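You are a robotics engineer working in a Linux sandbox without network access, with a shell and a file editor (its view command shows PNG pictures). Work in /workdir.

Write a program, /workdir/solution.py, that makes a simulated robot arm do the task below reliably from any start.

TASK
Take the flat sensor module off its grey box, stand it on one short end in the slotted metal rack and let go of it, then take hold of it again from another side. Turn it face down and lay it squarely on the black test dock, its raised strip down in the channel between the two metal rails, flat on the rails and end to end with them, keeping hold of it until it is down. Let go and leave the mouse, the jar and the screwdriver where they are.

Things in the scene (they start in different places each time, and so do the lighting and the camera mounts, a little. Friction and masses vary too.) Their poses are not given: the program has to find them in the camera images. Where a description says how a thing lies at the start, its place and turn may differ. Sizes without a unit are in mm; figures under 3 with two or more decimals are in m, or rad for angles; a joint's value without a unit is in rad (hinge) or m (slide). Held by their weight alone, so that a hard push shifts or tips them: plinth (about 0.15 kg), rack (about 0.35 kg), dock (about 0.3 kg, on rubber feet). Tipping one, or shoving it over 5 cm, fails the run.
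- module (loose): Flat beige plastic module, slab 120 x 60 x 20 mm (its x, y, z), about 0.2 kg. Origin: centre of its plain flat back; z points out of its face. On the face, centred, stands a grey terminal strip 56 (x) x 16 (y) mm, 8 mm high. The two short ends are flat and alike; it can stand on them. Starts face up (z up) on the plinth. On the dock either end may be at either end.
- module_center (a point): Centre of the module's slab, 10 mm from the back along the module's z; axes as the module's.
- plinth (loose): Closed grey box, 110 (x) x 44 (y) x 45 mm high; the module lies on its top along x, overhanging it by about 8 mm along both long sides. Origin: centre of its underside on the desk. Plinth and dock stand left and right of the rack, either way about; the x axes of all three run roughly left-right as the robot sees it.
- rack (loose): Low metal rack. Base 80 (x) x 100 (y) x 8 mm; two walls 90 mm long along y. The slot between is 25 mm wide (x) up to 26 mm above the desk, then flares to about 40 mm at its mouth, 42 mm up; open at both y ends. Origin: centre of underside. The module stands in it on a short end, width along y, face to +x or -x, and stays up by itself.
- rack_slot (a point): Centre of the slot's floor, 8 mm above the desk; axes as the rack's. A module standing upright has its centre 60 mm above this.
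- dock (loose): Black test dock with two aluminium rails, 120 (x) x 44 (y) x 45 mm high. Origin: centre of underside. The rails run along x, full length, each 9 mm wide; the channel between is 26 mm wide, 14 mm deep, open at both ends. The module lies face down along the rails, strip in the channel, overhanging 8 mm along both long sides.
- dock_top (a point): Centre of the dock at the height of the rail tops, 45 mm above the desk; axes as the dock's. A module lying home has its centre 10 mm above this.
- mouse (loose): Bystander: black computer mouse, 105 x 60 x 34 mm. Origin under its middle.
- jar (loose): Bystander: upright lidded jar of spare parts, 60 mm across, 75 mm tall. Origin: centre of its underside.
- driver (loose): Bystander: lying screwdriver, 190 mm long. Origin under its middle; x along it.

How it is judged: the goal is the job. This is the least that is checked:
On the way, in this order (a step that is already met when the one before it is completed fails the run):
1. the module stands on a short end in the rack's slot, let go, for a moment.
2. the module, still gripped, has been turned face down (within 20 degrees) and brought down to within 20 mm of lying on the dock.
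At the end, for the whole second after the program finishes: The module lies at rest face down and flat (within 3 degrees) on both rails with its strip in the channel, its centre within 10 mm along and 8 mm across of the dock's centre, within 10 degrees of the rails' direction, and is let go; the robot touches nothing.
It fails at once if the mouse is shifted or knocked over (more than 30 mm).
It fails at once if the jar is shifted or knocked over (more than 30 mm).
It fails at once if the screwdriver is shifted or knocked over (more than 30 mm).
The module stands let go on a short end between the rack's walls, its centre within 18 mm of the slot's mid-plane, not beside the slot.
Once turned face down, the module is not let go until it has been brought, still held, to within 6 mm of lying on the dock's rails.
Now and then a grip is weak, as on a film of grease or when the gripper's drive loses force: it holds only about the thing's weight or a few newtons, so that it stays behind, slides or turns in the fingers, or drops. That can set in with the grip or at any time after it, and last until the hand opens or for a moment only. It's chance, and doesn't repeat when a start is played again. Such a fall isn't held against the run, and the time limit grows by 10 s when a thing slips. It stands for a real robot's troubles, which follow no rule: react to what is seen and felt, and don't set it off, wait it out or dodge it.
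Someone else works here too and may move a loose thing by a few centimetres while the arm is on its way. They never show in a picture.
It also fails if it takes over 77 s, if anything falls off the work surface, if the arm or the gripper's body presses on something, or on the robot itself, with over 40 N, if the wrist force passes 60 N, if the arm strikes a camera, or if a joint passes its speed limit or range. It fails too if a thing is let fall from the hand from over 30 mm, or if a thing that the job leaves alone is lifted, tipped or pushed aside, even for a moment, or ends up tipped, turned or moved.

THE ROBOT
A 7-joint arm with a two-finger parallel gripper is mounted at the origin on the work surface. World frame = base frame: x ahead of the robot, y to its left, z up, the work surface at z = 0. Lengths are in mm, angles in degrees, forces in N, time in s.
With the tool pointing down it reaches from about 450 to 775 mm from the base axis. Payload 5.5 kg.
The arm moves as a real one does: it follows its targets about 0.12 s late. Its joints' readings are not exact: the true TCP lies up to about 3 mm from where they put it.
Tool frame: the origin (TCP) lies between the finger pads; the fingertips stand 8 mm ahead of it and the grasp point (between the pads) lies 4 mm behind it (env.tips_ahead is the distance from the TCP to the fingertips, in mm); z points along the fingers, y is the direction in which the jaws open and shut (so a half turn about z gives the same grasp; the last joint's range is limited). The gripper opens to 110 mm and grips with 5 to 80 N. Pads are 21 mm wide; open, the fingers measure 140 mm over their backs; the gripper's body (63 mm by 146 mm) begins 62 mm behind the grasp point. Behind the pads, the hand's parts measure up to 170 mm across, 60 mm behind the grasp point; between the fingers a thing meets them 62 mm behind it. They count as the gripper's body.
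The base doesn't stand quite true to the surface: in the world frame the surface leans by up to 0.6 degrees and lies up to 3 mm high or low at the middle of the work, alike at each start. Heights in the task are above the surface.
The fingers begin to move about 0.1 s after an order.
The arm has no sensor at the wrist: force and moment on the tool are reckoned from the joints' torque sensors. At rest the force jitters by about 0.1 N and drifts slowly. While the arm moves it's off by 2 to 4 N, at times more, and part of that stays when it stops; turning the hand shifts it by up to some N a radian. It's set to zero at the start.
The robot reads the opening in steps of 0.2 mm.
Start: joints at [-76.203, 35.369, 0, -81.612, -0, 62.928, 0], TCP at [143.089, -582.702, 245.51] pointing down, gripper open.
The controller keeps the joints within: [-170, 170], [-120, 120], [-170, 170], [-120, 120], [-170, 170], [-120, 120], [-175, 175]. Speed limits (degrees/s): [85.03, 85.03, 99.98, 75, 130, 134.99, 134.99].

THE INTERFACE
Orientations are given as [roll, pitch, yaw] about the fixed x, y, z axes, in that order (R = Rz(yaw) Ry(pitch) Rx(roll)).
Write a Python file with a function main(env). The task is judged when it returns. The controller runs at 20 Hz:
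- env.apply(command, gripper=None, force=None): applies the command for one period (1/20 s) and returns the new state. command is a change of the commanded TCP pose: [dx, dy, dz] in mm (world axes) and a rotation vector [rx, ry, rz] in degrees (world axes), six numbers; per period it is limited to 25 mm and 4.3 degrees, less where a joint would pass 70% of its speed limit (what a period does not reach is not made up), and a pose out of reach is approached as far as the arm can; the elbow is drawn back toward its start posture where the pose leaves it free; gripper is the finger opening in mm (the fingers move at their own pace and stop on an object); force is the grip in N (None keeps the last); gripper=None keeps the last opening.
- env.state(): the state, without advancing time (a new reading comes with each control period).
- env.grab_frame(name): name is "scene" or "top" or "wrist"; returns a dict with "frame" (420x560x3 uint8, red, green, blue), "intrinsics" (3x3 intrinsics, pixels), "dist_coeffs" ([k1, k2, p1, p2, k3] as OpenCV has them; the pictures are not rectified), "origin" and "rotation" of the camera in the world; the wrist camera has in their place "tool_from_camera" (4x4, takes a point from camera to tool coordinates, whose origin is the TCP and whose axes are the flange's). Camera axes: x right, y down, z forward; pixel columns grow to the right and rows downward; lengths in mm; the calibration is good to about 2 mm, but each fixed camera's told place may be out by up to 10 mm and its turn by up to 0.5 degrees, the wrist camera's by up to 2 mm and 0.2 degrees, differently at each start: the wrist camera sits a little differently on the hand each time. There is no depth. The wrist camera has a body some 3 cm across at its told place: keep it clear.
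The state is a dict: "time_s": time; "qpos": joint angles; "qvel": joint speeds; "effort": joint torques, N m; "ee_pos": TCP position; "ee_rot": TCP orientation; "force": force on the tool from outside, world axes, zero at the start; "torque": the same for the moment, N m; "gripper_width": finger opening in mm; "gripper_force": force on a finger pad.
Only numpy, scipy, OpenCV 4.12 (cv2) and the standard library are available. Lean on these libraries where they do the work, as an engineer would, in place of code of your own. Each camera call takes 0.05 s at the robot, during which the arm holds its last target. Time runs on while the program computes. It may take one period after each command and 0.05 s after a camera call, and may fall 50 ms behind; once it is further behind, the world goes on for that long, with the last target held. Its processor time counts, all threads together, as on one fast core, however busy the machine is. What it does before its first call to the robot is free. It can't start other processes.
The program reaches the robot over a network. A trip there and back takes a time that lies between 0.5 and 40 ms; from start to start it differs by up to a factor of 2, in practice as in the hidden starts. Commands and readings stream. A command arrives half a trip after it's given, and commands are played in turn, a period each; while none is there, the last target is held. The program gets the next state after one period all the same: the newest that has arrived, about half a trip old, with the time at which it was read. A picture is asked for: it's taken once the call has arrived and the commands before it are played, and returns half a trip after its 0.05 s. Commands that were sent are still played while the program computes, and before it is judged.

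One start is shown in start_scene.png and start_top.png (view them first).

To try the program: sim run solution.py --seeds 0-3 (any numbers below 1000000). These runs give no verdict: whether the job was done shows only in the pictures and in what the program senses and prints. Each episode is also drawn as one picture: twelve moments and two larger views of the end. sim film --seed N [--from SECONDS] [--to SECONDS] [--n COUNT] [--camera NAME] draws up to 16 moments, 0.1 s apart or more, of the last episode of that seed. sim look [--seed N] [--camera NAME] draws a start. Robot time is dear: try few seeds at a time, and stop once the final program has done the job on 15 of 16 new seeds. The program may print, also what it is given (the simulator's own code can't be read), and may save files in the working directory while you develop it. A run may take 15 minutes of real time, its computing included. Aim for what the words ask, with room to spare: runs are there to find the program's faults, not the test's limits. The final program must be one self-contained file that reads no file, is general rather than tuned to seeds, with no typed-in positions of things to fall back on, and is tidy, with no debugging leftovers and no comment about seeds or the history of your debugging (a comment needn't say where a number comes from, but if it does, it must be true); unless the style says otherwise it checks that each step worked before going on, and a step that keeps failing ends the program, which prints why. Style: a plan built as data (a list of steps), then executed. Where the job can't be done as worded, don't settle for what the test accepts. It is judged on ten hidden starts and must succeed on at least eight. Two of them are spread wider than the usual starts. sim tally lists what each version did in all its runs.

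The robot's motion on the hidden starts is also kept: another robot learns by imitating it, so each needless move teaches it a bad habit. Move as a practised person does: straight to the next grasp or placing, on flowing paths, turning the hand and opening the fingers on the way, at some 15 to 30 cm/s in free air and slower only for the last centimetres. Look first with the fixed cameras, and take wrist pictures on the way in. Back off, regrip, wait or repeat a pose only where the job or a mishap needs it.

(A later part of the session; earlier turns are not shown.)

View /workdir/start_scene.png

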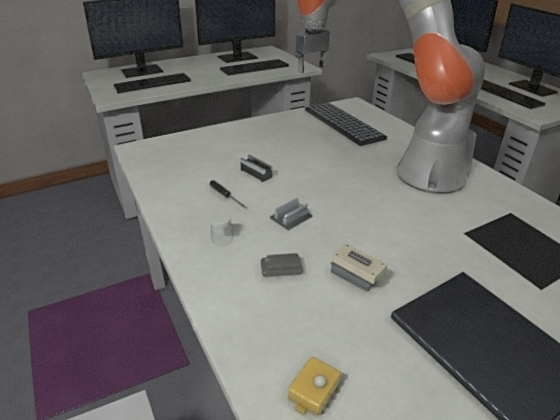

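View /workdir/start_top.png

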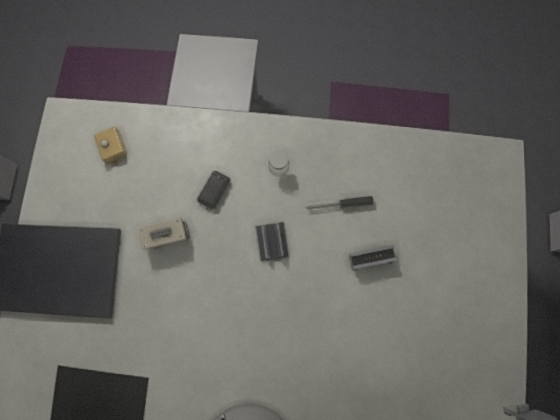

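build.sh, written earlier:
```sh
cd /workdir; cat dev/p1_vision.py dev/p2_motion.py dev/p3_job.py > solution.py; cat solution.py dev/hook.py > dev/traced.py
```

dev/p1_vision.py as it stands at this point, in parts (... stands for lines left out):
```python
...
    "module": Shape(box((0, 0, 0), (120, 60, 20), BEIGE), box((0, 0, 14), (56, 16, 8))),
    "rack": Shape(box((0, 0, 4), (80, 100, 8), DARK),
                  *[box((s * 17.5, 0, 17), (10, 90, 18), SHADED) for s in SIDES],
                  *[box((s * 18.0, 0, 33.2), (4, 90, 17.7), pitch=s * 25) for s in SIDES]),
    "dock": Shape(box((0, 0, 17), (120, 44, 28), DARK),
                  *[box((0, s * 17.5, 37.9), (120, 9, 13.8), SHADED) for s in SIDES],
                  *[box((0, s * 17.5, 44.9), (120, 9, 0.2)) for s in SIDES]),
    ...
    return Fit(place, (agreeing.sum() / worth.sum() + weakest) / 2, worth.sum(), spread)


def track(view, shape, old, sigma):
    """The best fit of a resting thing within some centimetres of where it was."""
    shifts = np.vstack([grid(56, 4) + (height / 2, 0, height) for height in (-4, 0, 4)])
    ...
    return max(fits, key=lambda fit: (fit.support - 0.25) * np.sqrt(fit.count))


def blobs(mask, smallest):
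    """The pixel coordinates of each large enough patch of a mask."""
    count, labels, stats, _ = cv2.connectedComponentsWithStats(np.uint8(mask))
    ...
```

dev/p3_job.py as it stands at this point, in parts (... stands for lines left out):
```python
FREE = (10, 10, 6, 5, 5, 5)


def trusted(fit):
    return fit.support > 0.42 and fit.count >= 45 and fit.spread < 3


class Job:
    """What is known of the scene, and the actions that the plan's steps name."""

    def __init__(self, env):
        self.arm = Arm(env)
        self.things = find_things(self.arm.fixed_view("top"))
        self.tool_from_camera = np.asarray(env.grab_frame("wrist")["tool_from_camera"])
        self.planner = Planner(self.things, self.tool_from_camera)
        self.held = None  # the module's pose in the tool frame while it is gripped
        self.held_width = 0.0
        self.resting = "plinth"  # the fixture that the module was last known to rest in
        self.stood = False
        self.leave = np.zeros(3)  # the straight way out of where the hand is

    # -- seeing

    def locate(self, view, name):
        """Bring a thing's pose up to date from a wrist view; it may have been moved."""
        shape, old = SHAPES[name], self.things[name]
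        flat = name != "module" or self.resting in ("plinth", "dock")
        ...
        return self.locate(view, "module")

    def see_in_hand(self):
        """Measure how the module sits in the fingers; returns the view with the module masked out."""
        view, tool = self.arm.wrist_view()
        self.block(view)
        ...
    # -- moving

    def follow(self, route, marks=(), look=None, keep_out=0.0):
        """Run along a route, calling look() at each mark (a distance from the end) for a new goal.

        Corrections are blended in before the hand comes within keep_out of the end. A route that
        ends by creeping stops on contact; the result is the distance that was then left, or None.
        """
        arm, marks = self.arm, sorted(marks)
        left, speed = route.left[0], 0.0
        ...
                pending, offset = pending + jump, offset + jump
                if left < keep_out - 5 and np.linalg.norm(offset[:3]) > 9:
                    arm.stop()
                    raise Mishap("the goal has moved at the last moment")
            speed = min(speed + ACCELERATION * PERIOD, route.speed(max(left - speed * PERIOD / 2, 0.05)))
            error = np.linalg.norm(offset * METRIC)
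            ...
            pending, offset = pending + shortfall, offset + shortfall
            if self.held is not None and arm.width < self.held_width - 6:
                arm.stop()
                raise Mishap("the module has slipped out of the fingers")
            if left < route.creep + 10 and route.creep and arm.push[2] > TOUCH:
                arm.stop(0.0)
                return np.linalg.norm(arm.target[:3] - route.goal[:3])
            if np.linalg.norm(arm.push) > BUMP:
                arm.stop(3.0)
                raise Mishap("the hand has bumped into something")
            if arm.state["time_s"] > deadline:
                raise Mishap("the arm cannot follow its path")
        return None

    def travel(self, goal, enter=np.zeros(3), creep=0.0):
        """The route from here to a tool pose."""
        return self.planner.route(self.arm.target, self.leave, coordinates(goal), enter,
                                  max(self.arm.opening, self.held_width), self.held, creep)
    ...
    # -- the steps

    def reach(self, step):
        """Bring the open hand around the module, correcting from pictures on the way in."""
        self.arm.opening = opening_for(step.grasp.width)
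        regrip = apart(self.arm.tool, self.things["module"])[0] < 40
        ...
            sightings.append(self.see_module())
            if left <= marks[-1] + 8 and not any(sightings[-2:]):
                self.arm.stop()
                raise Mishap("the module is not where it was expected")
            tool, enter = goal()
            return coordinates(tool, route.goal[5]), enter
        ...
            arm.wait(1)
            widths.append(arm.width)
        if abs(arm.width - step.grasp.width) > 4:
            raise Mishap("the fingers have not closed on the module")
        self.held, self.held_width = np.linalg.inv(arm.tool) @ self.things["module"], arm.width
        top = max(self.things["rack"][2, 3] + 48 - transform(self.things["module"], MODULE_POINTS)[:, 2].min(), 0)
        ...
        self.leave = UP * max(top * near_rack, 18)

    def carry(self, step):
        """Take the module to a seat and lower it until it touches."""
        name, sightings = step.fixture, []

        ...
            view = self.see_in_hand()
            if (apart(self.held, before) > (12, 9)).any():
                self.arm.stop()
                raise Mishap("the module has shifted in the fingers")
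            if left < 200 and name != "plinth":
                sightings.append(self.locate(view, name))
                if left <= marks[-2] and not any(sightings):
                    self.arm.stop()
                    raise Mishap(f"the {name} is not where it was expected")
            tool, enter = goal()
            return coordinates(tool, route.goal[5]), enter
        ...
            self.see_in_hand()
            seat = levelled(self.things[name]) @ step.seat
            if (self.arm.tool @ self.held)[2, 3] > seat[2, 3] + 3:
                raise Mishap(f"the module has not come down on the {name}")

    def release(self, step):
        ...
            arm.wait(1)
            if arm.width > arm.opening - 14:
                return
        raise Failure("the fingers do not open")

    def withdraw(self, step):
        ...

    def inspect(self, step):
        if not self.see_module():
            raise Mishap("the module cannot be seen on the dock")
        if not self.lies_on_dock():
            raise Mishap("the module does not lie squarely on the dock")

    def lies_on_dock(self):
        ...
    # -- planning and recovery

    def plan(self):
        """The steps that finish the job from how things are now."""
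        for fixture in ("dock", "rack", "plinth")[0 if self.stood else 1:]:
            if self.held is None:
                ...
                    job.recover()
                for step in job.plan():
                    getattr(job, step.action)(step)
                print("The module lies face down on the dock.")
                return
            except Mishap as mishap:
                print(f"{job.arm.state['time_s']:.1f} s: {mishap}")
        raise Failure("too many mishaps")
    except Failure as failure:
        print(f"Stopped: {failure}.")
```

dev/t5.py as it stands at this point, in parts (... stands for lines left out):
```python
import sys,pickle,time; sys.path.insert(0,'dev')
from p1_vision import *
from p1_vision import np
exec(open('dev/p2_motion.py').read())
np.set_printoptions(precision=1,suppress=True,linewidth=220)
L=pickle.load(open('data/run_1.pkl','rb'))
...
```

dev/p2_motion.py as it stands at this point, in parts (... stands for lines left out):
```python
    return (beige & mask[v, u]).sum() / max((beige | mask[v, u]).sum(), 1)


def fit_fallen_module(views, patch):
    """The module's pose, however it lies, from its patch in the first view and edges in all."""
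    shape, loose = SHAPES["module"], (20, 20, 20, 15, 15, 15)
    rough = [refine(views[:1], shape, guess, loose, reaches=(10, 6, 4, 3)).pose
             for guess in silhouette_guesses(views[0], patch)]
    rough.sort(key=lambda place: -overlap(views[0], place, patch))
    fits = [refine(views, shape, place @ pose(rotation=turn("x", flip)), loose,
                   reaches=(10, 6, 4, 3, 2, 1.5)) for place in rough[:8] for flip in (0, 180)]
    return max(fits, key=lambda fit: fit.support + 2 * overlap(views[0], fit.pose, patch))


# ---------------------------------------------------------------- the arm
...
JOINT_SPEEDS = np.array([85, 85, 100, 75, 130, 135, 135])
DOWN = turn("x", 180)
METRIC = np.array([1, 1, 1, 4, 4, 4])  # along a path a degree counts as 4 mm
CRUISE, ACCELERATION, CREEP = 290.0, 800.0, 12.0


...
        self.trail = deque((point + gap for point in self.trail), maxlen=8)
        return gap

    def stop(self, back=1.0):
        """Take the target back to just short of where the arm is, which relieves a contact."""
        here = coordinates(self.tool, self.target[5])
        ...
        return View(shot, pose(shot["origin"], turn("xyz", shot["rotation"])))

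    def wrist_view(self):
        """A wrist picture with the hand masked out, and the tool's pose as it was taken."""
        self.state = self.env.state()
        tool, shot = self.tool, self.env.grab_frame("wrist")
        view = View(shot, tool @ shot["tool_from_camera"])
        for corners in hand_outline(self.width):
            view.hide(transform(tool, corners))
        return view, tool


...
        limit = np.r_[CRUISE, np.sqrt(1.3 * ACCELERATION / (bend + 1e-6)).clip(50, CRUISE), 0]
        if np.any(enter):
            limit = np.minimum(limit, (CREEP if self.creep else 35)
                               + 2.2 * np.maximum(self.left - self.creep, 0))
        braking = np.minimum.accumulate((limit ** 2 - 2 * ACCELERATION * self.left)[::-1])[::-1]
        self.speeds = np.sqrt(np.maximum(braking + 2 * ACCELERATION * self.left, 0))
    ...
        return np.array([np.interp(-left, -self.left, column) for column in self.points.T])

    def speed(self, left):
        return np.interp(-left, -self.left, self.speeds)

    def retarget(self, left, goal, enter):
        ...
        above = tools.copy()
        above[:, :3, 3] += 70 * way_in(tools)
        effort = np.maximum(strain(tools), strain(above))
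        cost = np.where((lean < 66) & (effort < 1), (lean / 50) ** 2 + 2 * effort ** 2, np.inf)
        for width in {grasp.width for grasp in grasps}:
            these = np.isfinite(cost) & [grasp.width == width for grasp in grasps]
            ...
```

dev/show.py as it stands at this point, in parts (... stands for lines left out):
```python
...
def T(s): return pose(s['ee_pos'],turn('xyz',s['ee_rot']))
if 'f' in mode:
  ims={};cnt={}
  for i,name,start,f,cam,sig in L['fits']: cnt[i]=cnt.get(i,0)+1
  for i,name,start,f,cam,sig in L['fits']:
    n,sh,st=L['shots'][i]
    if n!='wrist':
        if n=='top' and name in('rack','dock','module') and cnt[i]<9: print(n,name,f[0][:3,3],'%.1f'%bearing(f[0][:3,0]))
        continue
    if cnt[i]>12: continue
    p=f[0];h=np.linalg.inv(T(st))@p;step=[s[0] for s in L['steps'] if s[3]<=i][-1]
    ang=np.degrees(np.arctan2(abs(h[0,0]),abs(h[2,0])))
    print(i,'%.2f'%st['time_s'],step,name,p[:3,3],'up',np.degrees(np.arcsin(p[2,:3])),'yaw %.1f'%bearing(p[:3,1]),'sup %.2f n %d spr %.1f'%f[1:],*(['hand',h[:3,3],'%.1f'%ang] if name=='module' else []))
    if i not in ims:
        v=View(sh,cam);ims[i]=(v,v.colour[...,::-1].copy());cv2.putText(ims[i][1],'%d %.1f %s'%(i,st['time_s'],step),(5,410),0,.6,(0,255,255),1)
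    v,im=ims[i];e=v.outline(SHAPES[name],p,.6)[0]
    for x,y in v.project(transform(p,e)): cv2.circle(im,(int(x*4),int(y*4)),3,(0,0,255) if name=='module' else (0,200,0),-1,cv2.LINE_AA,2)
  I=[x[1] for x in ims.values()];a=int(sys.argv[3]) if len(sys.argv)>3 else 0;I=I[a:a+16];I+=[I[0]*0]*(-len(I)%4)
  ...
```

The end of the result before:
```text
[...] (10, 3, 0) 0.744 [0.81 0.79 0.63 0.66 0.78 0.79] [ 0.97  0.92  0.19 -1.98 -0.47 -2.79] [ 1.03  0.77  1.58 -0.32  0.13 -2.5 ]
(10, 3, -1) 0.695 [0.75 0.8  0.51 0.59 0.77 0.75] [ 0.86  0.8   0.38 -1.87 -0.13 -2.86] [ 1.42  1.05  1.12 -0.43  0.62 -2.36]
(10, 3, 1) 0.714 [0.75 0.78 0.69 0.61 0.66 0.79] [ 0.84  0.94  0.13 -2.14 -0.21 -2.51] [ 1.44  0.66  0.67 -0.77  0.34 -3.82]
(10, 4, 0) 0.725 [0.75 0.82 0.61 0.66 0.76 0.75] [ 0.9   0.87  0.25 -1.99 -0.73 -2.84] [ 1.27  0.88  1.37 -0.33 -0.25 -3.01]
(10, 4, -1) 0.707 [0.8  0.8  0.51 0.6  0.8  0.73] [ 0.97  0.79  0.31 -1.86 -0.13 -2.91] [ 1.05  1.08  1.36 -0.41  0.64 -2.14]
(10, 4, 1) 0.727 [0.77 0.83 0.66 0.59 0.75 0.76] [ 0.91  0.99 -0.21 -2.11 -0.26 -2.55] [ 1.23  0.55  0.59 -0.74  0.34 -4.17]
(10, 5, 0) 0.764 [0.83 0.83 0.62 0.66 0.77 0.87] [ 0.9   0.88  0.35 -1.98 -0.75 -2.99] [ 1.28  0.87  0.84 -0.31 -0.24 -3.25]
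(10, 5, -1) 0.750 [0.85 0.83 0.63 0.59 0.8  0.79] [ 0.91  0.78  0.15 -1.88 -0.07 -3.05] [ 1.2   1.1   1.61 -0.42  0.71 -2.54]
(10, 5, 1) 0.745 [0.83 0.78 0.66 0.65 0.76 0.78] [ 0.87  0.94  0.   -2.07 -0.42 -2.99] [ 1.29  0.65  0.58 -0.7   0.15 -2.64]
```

```bash
cd /workdir; python3 - <<'E'
s=open('dev/p1_vision.py').read()
s=s.replace("box((s * 18.0, 0, 33.2), (4, 90, 17.7), pitch=s * 25)","box((s * 18.5, 0, 32.9), (5, 90, 17.7), pitch=s * 25)")
s=s.replace("box((0, 0, 17), (120, 44, 28), DARK)","box((0, 0, 16.5), (120, 44, 29), DARK)")
a=s.index('def track(');b=s.index('def blobs(')
s=s[:a]+'''def trusted(fit):
    return fit.support > 0.45 and fit.count >= 40 and fit.spread < 2.5


def best_fit(fits):
    return max(fits, key=lambda fit: (trusted(fit), (fit.support - 0.25) * np.sqrt(fit.count)))


def track(view, shape, old, sigma, reach):
    """The best fit of a resting thing within reach of where it was."""
    shifts = np.vstack([grid(reach, 4) + (height / 2, 0, height) for height in (-4, 0, 4)])
    starts = [old] + [place for _, place in search(view, shape, old, shifts, range(-18, 19, 6), 3, 56)]
    return best_fit([refine([view], shape, start, sigma, expected=old) for start in starts])


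'''+s[b:]
open('dev/p1_vision.py','w').write(s)

s=open('dev/p2_motion.py').read()
s=s.replace('''        """A wrist picture with the hand masked out, and the tool's pose as it was taken."""''','''        """A wrist picture that knows where the hand is in it, and the tool's pose as it was taken."""''')
s=s.replace('''        for corners in hand_outline(self.width):
            view.hide(transform(tool, corners))
''','''        view.hide(SHAPES["palm"], tool)
        view.blockers = [(SHAPES["finger"], tool @ pose((0, side * (self.width / 2 + 7.5), 0)))
                         for side in SIDES]
''')
s=s.replace("290.0, 800.0, 12.0","290.0, 800.0, 9.0").replace("+ 2.2 * np.maximum","+ (3.0 if self.creep else 2.4) * np.maximum")
s=s.replace("(lean < 66) & (effort < 1), (lean / 50) ** 2 + 2 * effort ** 2","(lean < 66) & (effort < 1.2), (lean / 50) ** 2 + 2 * effort ** 2 + 3 * effort ** 6")
s=s.replace("return np.interp(-left, -self.left, self.speeds)","return max(np.interp(-left, -self.left, self.speeds), CREEP)")
s=s.replace("def stop(self, back=1.0)","def stop(self, back=0.4)")
s=s.replace('''def fit_fallen_module(views, patch):
    """The module's pose, however it lies, from its patch in the first view and edges in all."""
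    shape, loose = SHAPES["module"], (20, 20, 20, 15, 15, 15)
    rough = [refine(views[:1], shape, guess, loose, reaches=(10, 6, 4, 3)).pose
             for guess in silhouette_guesses(views[0], patch)]
    rough.sort(key=lambda place: -overlap(views[0], place, patch))
    fits = [refine(views, shape, place @ pose(rotation=turn("x", flip)), loose,
                   reaches=(10, 6, 4, 3, 2, 1.5)) for place in rough[:8] for flip in (0, 180)]
    return max(fits, key=lambda fit: fit.support + 2 * overlap(views[0], fit.pose, patch))
''','''def fit_fallen_module(view, patch):
    """The module's pose, however it lies, from its patch in a view."""
    shape, loose = SHAPES["module"], (20, 20, 20, 15, 15, 15)
    rough = [refine([view], shape, guess, loose, reaches=(10, 6, 4, 3)).pose
             for guess in silhouette_guesses(view, patch)]
    rough.sort(key=lambda place: -overlap(view, place, patch))
    fits = [refine([view], shape, place @ pose(rotation=turn("x", flip)), loose,
                   reaches=(10, 6, 4, 3, 2, 1.5)) for place in rough[:8] for flip in (0, 180)]
    return max(fits, key=lambda fit: fit.support + 2 * overlap(view, fit.pose, patch))
''')
open('dev/p2_motion.py','w').write(s)
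E
cat > dev/p3_job.py <<'E'


# ---------------------------------------------------------------- doing the job

GRIP_FORCE = 25.0
BUMP, TOUCH = 14.0, 4.0  # N: an unexpected collision; the module meeting its seat
OVERTRAVEL = 5.0  # how far below its seat the module is aimed, so that it is sure to touch
ATTEMPTS = 7

# How far a fit may stray from the guess (mm and degrees).
UNMOVED = (2, 2, 2, 0.3, 0.3, 1.5)
FLAT = (30, 30, 4, 0.3, 0.3, 10)
FREE = (30, 30, 6, 5, 5, 10)


class Job:
    """What is known of the scene, and the actions that the plan's steps name."""

    def __init__(self, env):
        self.arm = Arm(env)
        self.things = find_things(self.arm.fixed_view("top"))
        self.wrist_mount = np.asarray(env.grab_frame("wrist")["tool_from_camera"])
        self.planner = Planner(self.things, self.wrist_mount)
        self.held = None  # the module's pose in the tool frame while it is gripped
        self.held_width = 0.0
        self.resting = "plinth"  # the fixture that the module last rested in, if any
        self.sighted = set()  # what the wrist camera has found on the present approach
        self.missing = None  # a fixture that it has failed to find
        self.stood = self.laid = False
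        self.leave = np.zeros(3)  # the straight way out of where the hand is

    # -- seeing

    def locate(self, view, name, reach=56):
        """Bring a thing's pose up to date from a wrist view; it may have been moved."""
        shape, old = SHAPES[name], self.things[name]
        flat = name != "module" or self.resting == "plinth"
        fit = refine([view], shape, old, UNMOVED if flat else FREE) if name in self.sighted else None
        if fit is None or not trusted(fit):
            fit = track(view, shape, levelled(old) if flat else old, FLAT if flat else FREE, reach)
            if not trusted(fit) or (name in self.sighted and fit.support < 0.6):
                return False
        self.things[name] = fit.pose
        self.sighted.add(name)
        if name == "module" and flat:
            self.things["plinth"] = levelled(shifted(fit.pose, -55 * UP))
        return True

    def view_of_module(self):
        view, tool = self.arm.wrist_view()
        view.blockers += [(SHAPES[name], self.things[name]) for name in ("rack", "dock")]
        return view, tool

    def see_module(self):
        return self.locate(self.view_of_module()[0], "module")

    def see_in_hand(self):
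        """Measure how the module sits in the fingers; returns the view with the module masked out."""
        view, tool = self.view_of_module()
        shape, axes, expected = SHAPES["module"], tool[:3, :3], tool @ self.held
        fit = refine([view], shape, expected, (1.5, 1.5, 1.5, 0.5, 1, 0.5), axes)
        if fit.support < 0.55 or (apart(fit.pose, expected) > 2.5).any():
            shifts = grid(44, 4, axes.T[::2])
            turned = [displaced(expected, np.r_[0, 0, 0, axes[:, 1] * a]) for a in range(-90, 91, 9)]
            found = sorted((search(view, shape, place, shifts, [0], points=40)[0] for place in turned),
                           key=lambda pair: -pair[0])
            fits = [refine([view], shape, place, (8, 1.5, 8, 0.5, 8, 0.5), axes) for _, place in found[:5]]
            fit = max([fit] + fits, key=lambda f: f.support * trusted(f) + 0.1 * (f is fit))
        if trusted(fit):
            self.held = np.linalg.inv(tool) @ fit.pose
        for finger in view.blockers[:2]:
            view.hide(*finger)
        view.hide(shape, tool @ self.held)
        view.blockers = []
        return view

    def offset_from_seat(self, fixture, module):
        """How far the module is from home in a fixture: shift in the fixture's axes, and angle."""
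        local = np.linalg.inv(levelled(self.things[fixture])) @ module
        seat = min(SEATS[fixture], key=lambda seat: apart(local, seat)[1])
        return np.abs(local[:3, 3] - seat[:3, 3]), apart(local, seat)[1]

    def stands_in_rack(self):
        shift, angle = self.offset_from_seat("rack", self.things["module"])
        return angle < 18 and (shift < (15, 30, 12)).all()

    def lies_on_dock(self):
        shift, angle = self.offset_from_seat("dock", self.things["module"])
        return angle < 6 and (shift < (8, 6, 6)).all()

    # -- moving

    def follow(self, route, marks=(), look=None, keep_out=0.0):
        """Run along a route, calling look() at each mark (a distance from the end) for a new goal.

        Corrections are blended in before the hand comes within keep_out of the end. A route that
        ends by creeping stops on contact; the result is the distance that was then left, or None.
        """
        arm, marks = self.arm, sorted(marks)
        left, speed = route.left[0], 0.0
        pending, offset = np.zeros((2, 6))  # the two stages of the filter that blends corrections in
        deadline = arm.state["time_s"] + 7 + left / 150
        while left > 0 or np.linalg.norm(offset * METRIC) > 0.3:
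            if marks and left <= marks[-1]:
                marks = [mark for mark in marks if mark < left - 8]
                left, jump = route.retarget(left, *look(left))
                pending, offset = pending + jump, offset + jump
                if left < keep_out - 5 and np.linalg.norm(offset[:3]) > 9:
                    raise Mishap("the goal has moved at the last moment")
            speed = min(speed + ACCELERATION * PERIOD, route.speed(left - speed * PERIOD / 2))
            error = np.linalg.norm(offset * METRIC)
            if error > 4 and left > keep_out - 5:
                speed = min(speed, max(left - keep_out, 2) / (0.15 + 0.18 * np.log(error / 4)))
            blend = 0.35 * pending, 0.35 * (offset - 0.65 * pending)
            share = 1 / max(arm.effort(route.at(left - speed * PERIOD) + offset - blend[1]), 1)
            speed *= share
            left = max(left - speed * PERIOD, 0)
            pending, offset = pending - share * blend[0], offset - share * blend[1]
            arm.send(route.at(left) + offset)
            shortfall = arm.resync(3 + 0.04 * speed)
            pending, offset = pending + shortfall, offset + shortfall
            if self.held is not None and arm.width < self.held_width - 6:
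                raise Mishap("the module has slipped out of the fingers")
            if route.creep and left < route.creep + 12 and arm.push[2] > TOUCH:
                arm.stop()
                return np.linalg.norm(arm.target[:3] - route.goal[:3])
            if np.linalg.norm(arm.push) > BUMP:
                arm.stop(3.0)
                raise Mishap("the hand has bumped into something")
            if arm.state["time_s"] > deadline:
                raise Mishap("the arm cannot follow its path")
        return None

    def travel(self, goal, enter=np.zeros(3), creep=0.0):
        """The route from here to a tool pose."""
        return self.planner.route(self.arm.target, self.leave, coordinates(goal), enter,
                                  max(self.arm.opening, self.held_width), self.held, creep)

    def move_straight(self, way, creep=0.0):
        start = self.arm.target
        enter = -way / 3 * bool(creep)
        self.follow(Route(start, way / 3, start + np.r_[way, 0, 0, 0], enter, np.zeros(3), creep))

    # -- the steps

    def reach(self, step):
        """Bring the open hand around the module, correcting from pictures on the way in."""
        self.arm.opening = opening_for(step.grasp.width)
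        regrip = apart(self.arm.tool, self.things["module"] @ step.grasp.tool)[0] < 45
        run_in, marks, keep_out = (24, [26], 8) if regrip else (60, [125, 75, 42], 40)
        self.sighted.clear()

        def goal():
            tool = self.things["module"] @ step.grasp.tool
            return tool, run_in * way_in(tool)

        def look(left):
            if not self.see_module() and left <= marks[-1] + 8:
                raise Mishap("the module is not where it was expected")
            tool, enter = goal()
            return coordinates(tool, route.goal[5]), enter

        route = self.travel(*goal())
        self.leave = 30 * unit(goal()[1])
        self.follow(route, marks, look, keep_out)
        self.stood = self.stood or self.stands_in_rack()

    def grip(self, step):
        arm, widths = self.arm, []
        arm.opening, arm.grip_force = step.grasp.width - 18, GRIP_FORCE
        while len(widths) < 6 or (np.ptp(widths[-2:]) > 0.5 and len(widths) < 25):
            arm.wait(1)
            widths.append(arm.width)
        if abs(arm.width - step.grasp.width) > 4:
            raise Mishap("the fingers have not closed on the module")
        module, rack = self.things["module"], self.things["rack"]
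        self.held, self.held_width = np.linalg.inv(arm.tool) @ module, arm.width
        below_mouth = rack[2, 3] + 48 - transform(module, MODULE_POINTS)[:, 2].min()
        self.leave = UP * max(below_mouth * (apart(module, rack)[0] < 110), 22)
        self.sighted.clear()

    def carry(self, step):
        """Take the module to a seat and lower it until it touches."""
        name, gate = step.fixture, LIFT[step.fixture] + OVERTRAVEL

        def goal():
            seat = levelled(self.things[name]) @ step.seat
            return shifted(seat, -OVERTRAVEL * UP) @ np.linalg.inv(self.held), gate * UP

        def look(left):
            before = self.held
            view = self.see_in_hand()
            lifting = left > route.left[0] - 45
            if (apart(self.held, before) > ((5, 6) if lifting else (25, 12))).any():
                raise Mishap("the module has shifted in the fingers")
            if left < 200 and name != "plinth":
                self.locate(view, name)
                if left <= gate + 15 and name not in self.sighted:
                    self.missing = name
                    raise Mishap(f"the {name} is not where it was expected")
            tool, enter = goal()
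            return coordinates(tool, route.goal[5]), enter

        route = self.travel(*goal(), creep=OVERTRAVEL + 2)
        marks = (route.left[0] - 24, gate + 70, gate + 15, gate - 8)
        self.leave = LIFT[name] * UP
        left = self.follow(route, marks, look, keep_out=gate - 10)
        if left is None or left > OVERTRAVEL + 3:
            self.see_in_hand()
            shift, angle = self.offset_from_seat(name, self.arm.tool @ self.held)
            if shift[2] > 4 or angle > 8:
                raise Mishap(f"the module has not come down on the {name}")

    def release(self, step):
        self.things["module"], self.resting = self.arm.tool @ self.held, step.fixture
        self.laid = step.fixture == "dock"
        self.let_go()

    def let_go(self):
        arm = self.arm
        arm.opening = opening_for(self.held_width or arm.width)
        self.held, self.held_width, self.leave = None, 0.0, -14 * arm.tool[:3, 2]
        self.sighted.clear()
        for _ in range(20):
            arm.wait(1)
            if arm.width > min(arm.opening, 110) - 14:
                return
        raise Failure("the fingers do not open")

    def withdraw(self, step):
        self.move_straight(70 * unit(self.leave))

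    def inspect(self, step):
        self.sighted.add("module")
        if not self.see_module():
            raise Mishap("the module cannot be seen on the dock")
        if not self.lies_on_dock():
            raise Mishap("the module does not lie squarely on the dock")

    # -- planning and recovery

    def plan(self):
        """The steps that finish the job from how things are now."""
        if self.held is None and self.laid and self.lies_on_dock():
            return []
        for fixture in ("dock", "rack", "plinth")[0 if self.stood else 1:]:
            if self.held is None:
                steps = self.planner.fetch(self.arm.target, self.things["module"], fixture)[1]
            else:
                grasp = Grasp(np.linalg.inv(self.held), self.held_width, 0)
                steps = self.planner.bring(self.arm.target, [grasp], fixture)[1]
            if steps:
                return steps
        raise Failure("no grip takes the module on from where it is")

    def recover(self):
        """Find out how things stand after a mishap."""
        arm = self.arm
        arm.wait(3)
        if self.held is not None and abs(arm.width - self.held_width) < 4:
            self.see_in_hand()
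            rise = (arm.tool @ self.held - self.things["module"])[:3, 3]
            if np.linalg.norm(rise[:2]) < 12 and rise[2] < 32:  # barely lifted: put it back and regrip
                self.move_straight(-rise * (1, 1, 0) - (max(rise[2], 0) + 1) * UP, creep=5)
                self.see_in_hand()
                self.release(Step("release", fixture=self.resting))
            elif self.missing:
                self.find_fixture()
        else:
            self.find_module()

    def look_at(self, point, rotation, row, distance):
        """Move the hand, turned as given, to where its camera has a point in the given row."""
        camera = pose(rotation=rotation) @ self.wrist_mount
        position = point - distance * camera[:3, :3] @ unit(np.array([0, row, 1])) - camera[:3, 3]
        wrist = position - WRIST_TO_TCP * rotation[:, 2]
        radius = np.hypot(*wrist[:2])
        position += (np.clip(radius, 470, 740) - radius) * unit(wrist * (1, 1, 0))
        self.follow(self.travel(pose(position, rotation)))
        self.leave = np.zeros(3)
        self.arm.wait(2)

    def find_fixture(self):
        name, self.missing = self.missing, None
        self.look_at(self.things[name][:3, 3], self.arm.tool[:3, :3], -0.42, 290)
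        if not self.locate(self.see_in_hand(), name, reach=110):
            raise Failure(f"the {name} cannot be found")

    def find_module(self):
        """Open the hand, rise, and look down for the module, wherever it has ended up."""
        arm = self.arm
        spot = (self.things["module"] if self.held is None else arm.tool)[:3, 3] * (1, 1, 0)
        self.held, self.held_width, self.resting = None, 0.0, None
        arm.opening = 110.0 if arm.tool[2, 3] > 75 else max(arm.opening, opening_for(60))
        self.leave = 25 * unit(UP - arm.tool[:3, 2])
        for _ in range(3):
            self.look_at(spot, turn("z", arm.target[5]) @ DOWN, -0.12, 340)
            view = arm.wrist_view()[0]
            for finger in view.blockers:
                view.hide(*finger)
            patches = beige_patches(view, 0.07, 0.33, 500)
            if not patches:
                view = arm.fixed_view("scene")
                patches = beige_patches(view, 0.06, 0.25, 120)
                spots = [view.on_plane(patch, 20).mean(0) for patch in patches]
                spot = min(filter(in_front, spots), key=lambda s: np.linalg.norm(s - spot), default=spot)
                continue
            patch = max(patches, key=len)
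            spot = view.on_plane(patch, 20).mean(0)
            if cv2.dilate(view.hidden, np.ones((7, 7)))[tuple(np.int32(patch.T[::-1]))].sum() > 25:
                continue
            self.sighted.clear()
            for name in ("rack", "dock"):
                self.locate(view, name, reach=40)
                view.blockers.append((SHAPES[name], self.things[name]))
            fit = fit_fallen_module(view, patch)
            if fit.support > 0.4:
                self.things["module"] = fit.pose
                return
        raise Failure("the module cannot be found")


def main(env):
    try:
        job = Job(env)
        for attempt in range(ATTEMPTS):
            try:
                if attempt:
                    job.recover()
                for step in job.plan():
                    getattr(job, step.action)(step)
                print("The module lies face down on the dock.")
                return
            except Mishap as mishap:
                print(f"{job.arm.state['time_s']:.1f} s: {mishap}")
        raise Failure("too many mishaps")
    except Failure as failure:
        print(f"Stopped: {failure}.")
E
sed -i 's/e=v.outline(SHAPES\[name\],p,.6)\[0\]/e=v.outline(SHAPES[name],p)[0]/' dev/show.py
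python3 - <<'E'
s=open('/workdir/dev/show.py').read()
s=s.replace('''  for i,name,start,f,cam,sig in L['fits']:
    n,sh''','''  B={}
  for r in L['fits']:
    k=(r[0],r[1]);B.setdefault(k,[]).append(r)
  def pick(rs):
    b=best_fit([Fit(*r[3]) for r in rs]);return [r for r in rs if r[3][0] is b.pose][0]
  for i,name,start,f,cam,sig in [pick(r) for r in B.values()]:
    n,sh''').replace("    if cnt[i]>12: continue\n","").replace("'%.2f'%st['time_s'],step,name,","'%.2f'%st['time_s'],step,name,'(%d)'%len(B[i,name]),")
open('/workdir/dev/show.py','w').write(s)
E
sh dev/build.sh; sim run dev/traced.py --seeds 0-1; python3 dev/show.py 3; python3 dev/show.py 2
```

View /workdir/dev/m.png

```text
seed 0: ran (18.42 s, 0.39 s of it while the program computed)
  peaks (forces smoothed over 0.04 s; joint_speed as a share of its limit): {'wrist_N': 5.44, 'joint_speed': 0.66}
  printed:
    The module lies face down on the dock.
    log 3 plan@0.0 reach@0.0 grip@5.2 carry@5.5 release@9.2 reach@9.4 grip@12.1 carry@12.4 release@16.2 withdraw@16.4 inspect@17.1
seed 1: ran (18.5 s, 0.22 s of it while the program computed)
  peaks (forces smoothed over 0.04 s; joint_speed as a share of its limit): {'wrist_N': 10.88, 'joint_speed': 0.69}
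  printed:
    The module lies face down on the dock.
    log 2 plan@0.0 reach@0.0 grip@3.8 carry@4.1 release@8.1 reach@8.3 grip@11.5 carry@11.8 release@16.3 withdraw@16.5 inspect@17.1
seed 0 drawn, picture: /workdir/pics/film_5_0.png
seed 1 drawn, picture: /workdir/pics/film_5_1.png
2 run
top module [539.3 185.2  55. ] 68.6
top dock [ 649.2 -121.6   -0. ] 98.7
top rack [559.8   0.3  -0. ] 102.1
2 3.79 reach module (4) [534.8 184.4  52. ] up [ 0. -0. 90.] yaw 156.9 sup 0.88 n 28 spr 2.3 hand [94.1 -3.5 23.7] 44.4
3 4.15 reach module (4) [534.1 185.5  50.7] up [ 0. -0. 90.] yaw 157.9 sup 0.97 n 83 spr 1.1 hand [49.4 -5.8 50.9] 41.3
4 4.50 reach module (1) [533.6 184.7  49.6] up [ 0.  -0.1 89.9] yaw 157.9 sup 0.66 n 114 spr 0.8 hand [22.8 -2.4 45. ] 40.0
5 5.80 carry module (6) [534.5 185.6  63.5] up [ 2.8 -0.  87.2] yaw 158.1 sup 1.00 n 108 spr 0.7 hand [ 2.7  0.5 -3.2] 37.2
6 7.35 carry module (1) [554.6  37.9 129.9] up [72.5  8.  15.4] yaw -173.1 sup 0.93 n 107 spr 0.7 hand [ 2.9  0.5 -2.4] 37.1
6 7.35 carry rack (4) [555.9   1.   -0.7] up [ 0.2 -0.  89.8] yaw -167.9 sup 0.90 n 180 spr 0.6
7 7.65 carry module (1) [556.7  11.6 124.2] up [85.2  2.7  4. ] yaw -169.0 sup 0.86 n 107 spr 0.6 hand [ 2.9  0.5 -2.1] 37.1
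7 7.65 carry rack (1) [555.1   1.2   1.5] up [-0.1  0.  89.9] yaw -168.2 sup 0.80 n 140 spr 0.5
8 7.91 carry module (1) [556.3   1.8 110.6] up [89.8  0.2  0.2] yaw -168.0 sup 0.90 n 107 spr 0.7 hand [ 2.9  0.5 -2. ] 37.2
8 7.91 carry rack (1) [555.3   0.9   1.2] up [-0.  0. 90.] yaw -168.1 sup 0.81 n 108 spr 0.5
9 11.51 reach module (4) [554.8   1.4  64.7] up [89.2 -0.5  0.7] yaw -168.2 sup 0.92 n 73 spr 0.5 hand [13.7 -0.1 24.3] 46.6
10 12.61 carry module (1) [555.1   1.4  77.4] up [89.3 -0.5  0.5] yaw -168.0 sup 0.87 n 78 spr 0.4 hand [-0.1  0.4 -3.8] 50.2
11 14.46 carry module (1) [629.2 -94.7 115.4] up [ 19.6  -0.7 -70.4] yaw -170.9 sup 0.85 n 75 spr 0.5 hand [-0.1  0.6 -3.3] 50.0
11 14.46 carry dock (4) [ 644.6 -121.5    4.8] up [-0. -0. 90.] yaw -170.9 sup 0.64 n 181 spr 0.9
12 14.82 carry module (1) [ 642.1 -115.2  100.7] up [  5.   -0.2 -85. ] yaw -171.1 sup 0.83 n 74 spr 0.5 hand [-0.2  0.5 -3.3] 49.9
12 14.82 carry dock (1) [ 644.5 -122.8    6.1] up [-0.1 -0.  89.9] yaw -171.0 sup 0.54 n 147 spr 0.7
13 15.12 carry module (1) [ 644.9 -122.    86.2] up [  0.2  -0.1 -89.8] yaw -171.1 sup 0.83 n 74 spr 0.4 hand [-0.2  0.6 -3.3] 49.9
13 15.12 carry dock (1) [ 644.7 -122.     3.7] up [-0.1 -0.  89.9] yaw -171.0 sup 0.47 n 107 spr 0.8
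14 17.07 inspect module (1) [ 645.  -121.3   57.6] up [  0.8  -0.1 -89.2] yaw -171.0 sup 0.85 n 92 spr 0.6 hand [-0.5  0.8 66.2] 49.1
top module [ 551.6 -211.4   55. ] 129.9
top dock [398.2 306.   -0. ] 86.3
top rack [498.9 -23.4  -0. ] 84.1
2 2.52 reach module (4) [ 562.  -223.6   55.6] up [-0. -0. 90.] yaw -140.8 sup 0.86 n 107 spr 0.7 hand [ 20.8  63.6 102.2] 63.5
3 2.83 reach module (1) [ 561.9 -222.8   55.6] up [ 0. -0. 90.] yaw -140.4 sup 1.00 n 127 spr 0.7 hand [16.4 22.1 78.9] 61.2
4 3.12 reach module (1) [ 561.6 -222.7   55.7] up [ 0.  -0.1 89.9] yaw -140.4 sup 1.00 n 124 spr 0.5 hand [12.9  0.4 48.9] 60.0
5 4.47 carry module (1) [ 563.5 -221.1   75.4] up [-0.2 -0.  89.8] yaw -140.5 sup 0.99 n 120 spr 0.5 hand [-0.   2.4 -3.7] 60.2
6 6.47 carry module (1) [507.9 -52.6 130. ] up [69.9 18.6  7.3] yaw -16.3 sup 0.99 n 122 spr 0.5 hand [-0.1  2.5 -3.5] 60.0
6 6.47 carry rack (4) [505.8 -37.8  -1.6] up [-0.1 -0.2 89.8] yaw 173.0 sup 0.78 n 129 spr 0.4
7 6.83 carry module (1) [505.1 -39.9 123.3] up [84.1  5.7  1.8] yaw -9.0 sup 1.00 n 123 spr 0.5 hand [-0.2  2.5 -3.5] 60.1
7 6.83 carry rack (1) [504.7 -37.1  -0.5] up [-0.1 -0.3 89.6] yaw 173.3 sup 0.64 n 135 spr 0.5
8 7.08 carry module (1) [504.8 -36.7 112.2] up [89.4  0.6  0.2] yaw -6.9 sup 0.97 n 123 spr 0.5 hand [-0.2  2.6 -3.6] 60.1
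8 7.08 carry rack (1) [504.7 -38.8  -0.9] up [-0.1 -0.3 89.7] yaw 173.8 sup 0.61 n 138 spr 0.4
9 10.88 reach module (4) [504.4 -40.5  65.6] up [89.6  0.1 -0.4] yaw -7.3 sup 0.94 n 72 spr 0.5 hand [14.1 -0.  22.6] 48.1
10 12.03 carry module (6) [501.8 -40.3  78.4] up [89.7  0.1 -0.3] yaw -7.4 sup 0.79 n 78 spr 0.5 hand [-0.1  2.6 -4.1] 49.9
11 14.59 carry module (1) [415.6 247.  102.6] up [ 15.1   1.1 -74.9] yaw -4.3 sup 0.86 n 80 spr 0.4 hand [ 0.3  2.9 -3.3] 49.9
11 14.59 carry dock (4) [406.6 312.8  -0.3] up [ 0. -0. 90.] yaw 175.9 sup 0.68 n 181 spr 3.0
12 14.89 carry module (1) [403.8 288.4  95.4] up [  4.8   0.1 -85.2] yaw -3.9 sup 0.93 n 81 spr 0.4 hand [-0.1  2.7 -3.4] 49.7
12 14.89 carry dock (4) [404.2 293.7  -2.5] up [ 0.1 -0.  89.9] yaw 175.8 sup 0.58 n 161 spr 0.7
13 15.34 carry module (1) [402.9 296.7  79. ] up [ -0.1  -0.1 -89.9] yaw -4.1 sup 0.88 n 78 spr 0.4 hand [-0.   2.6 -3.5] 50.0
13 15.34 carry dock (1) [404.5 293.7  -3.1] up [ 0.1  0.  89.9] yaw 176.3 sup 0.57 n 104 spr 0.7
14 17.14 inspect module (1) [404.4 292.7  52.1] up [ -0.2   0.7 -89.3] yaw -3.6 sup 0.95 n 94 spr 0.6 hand [-0.2  2.9 65.8] 50.4
```

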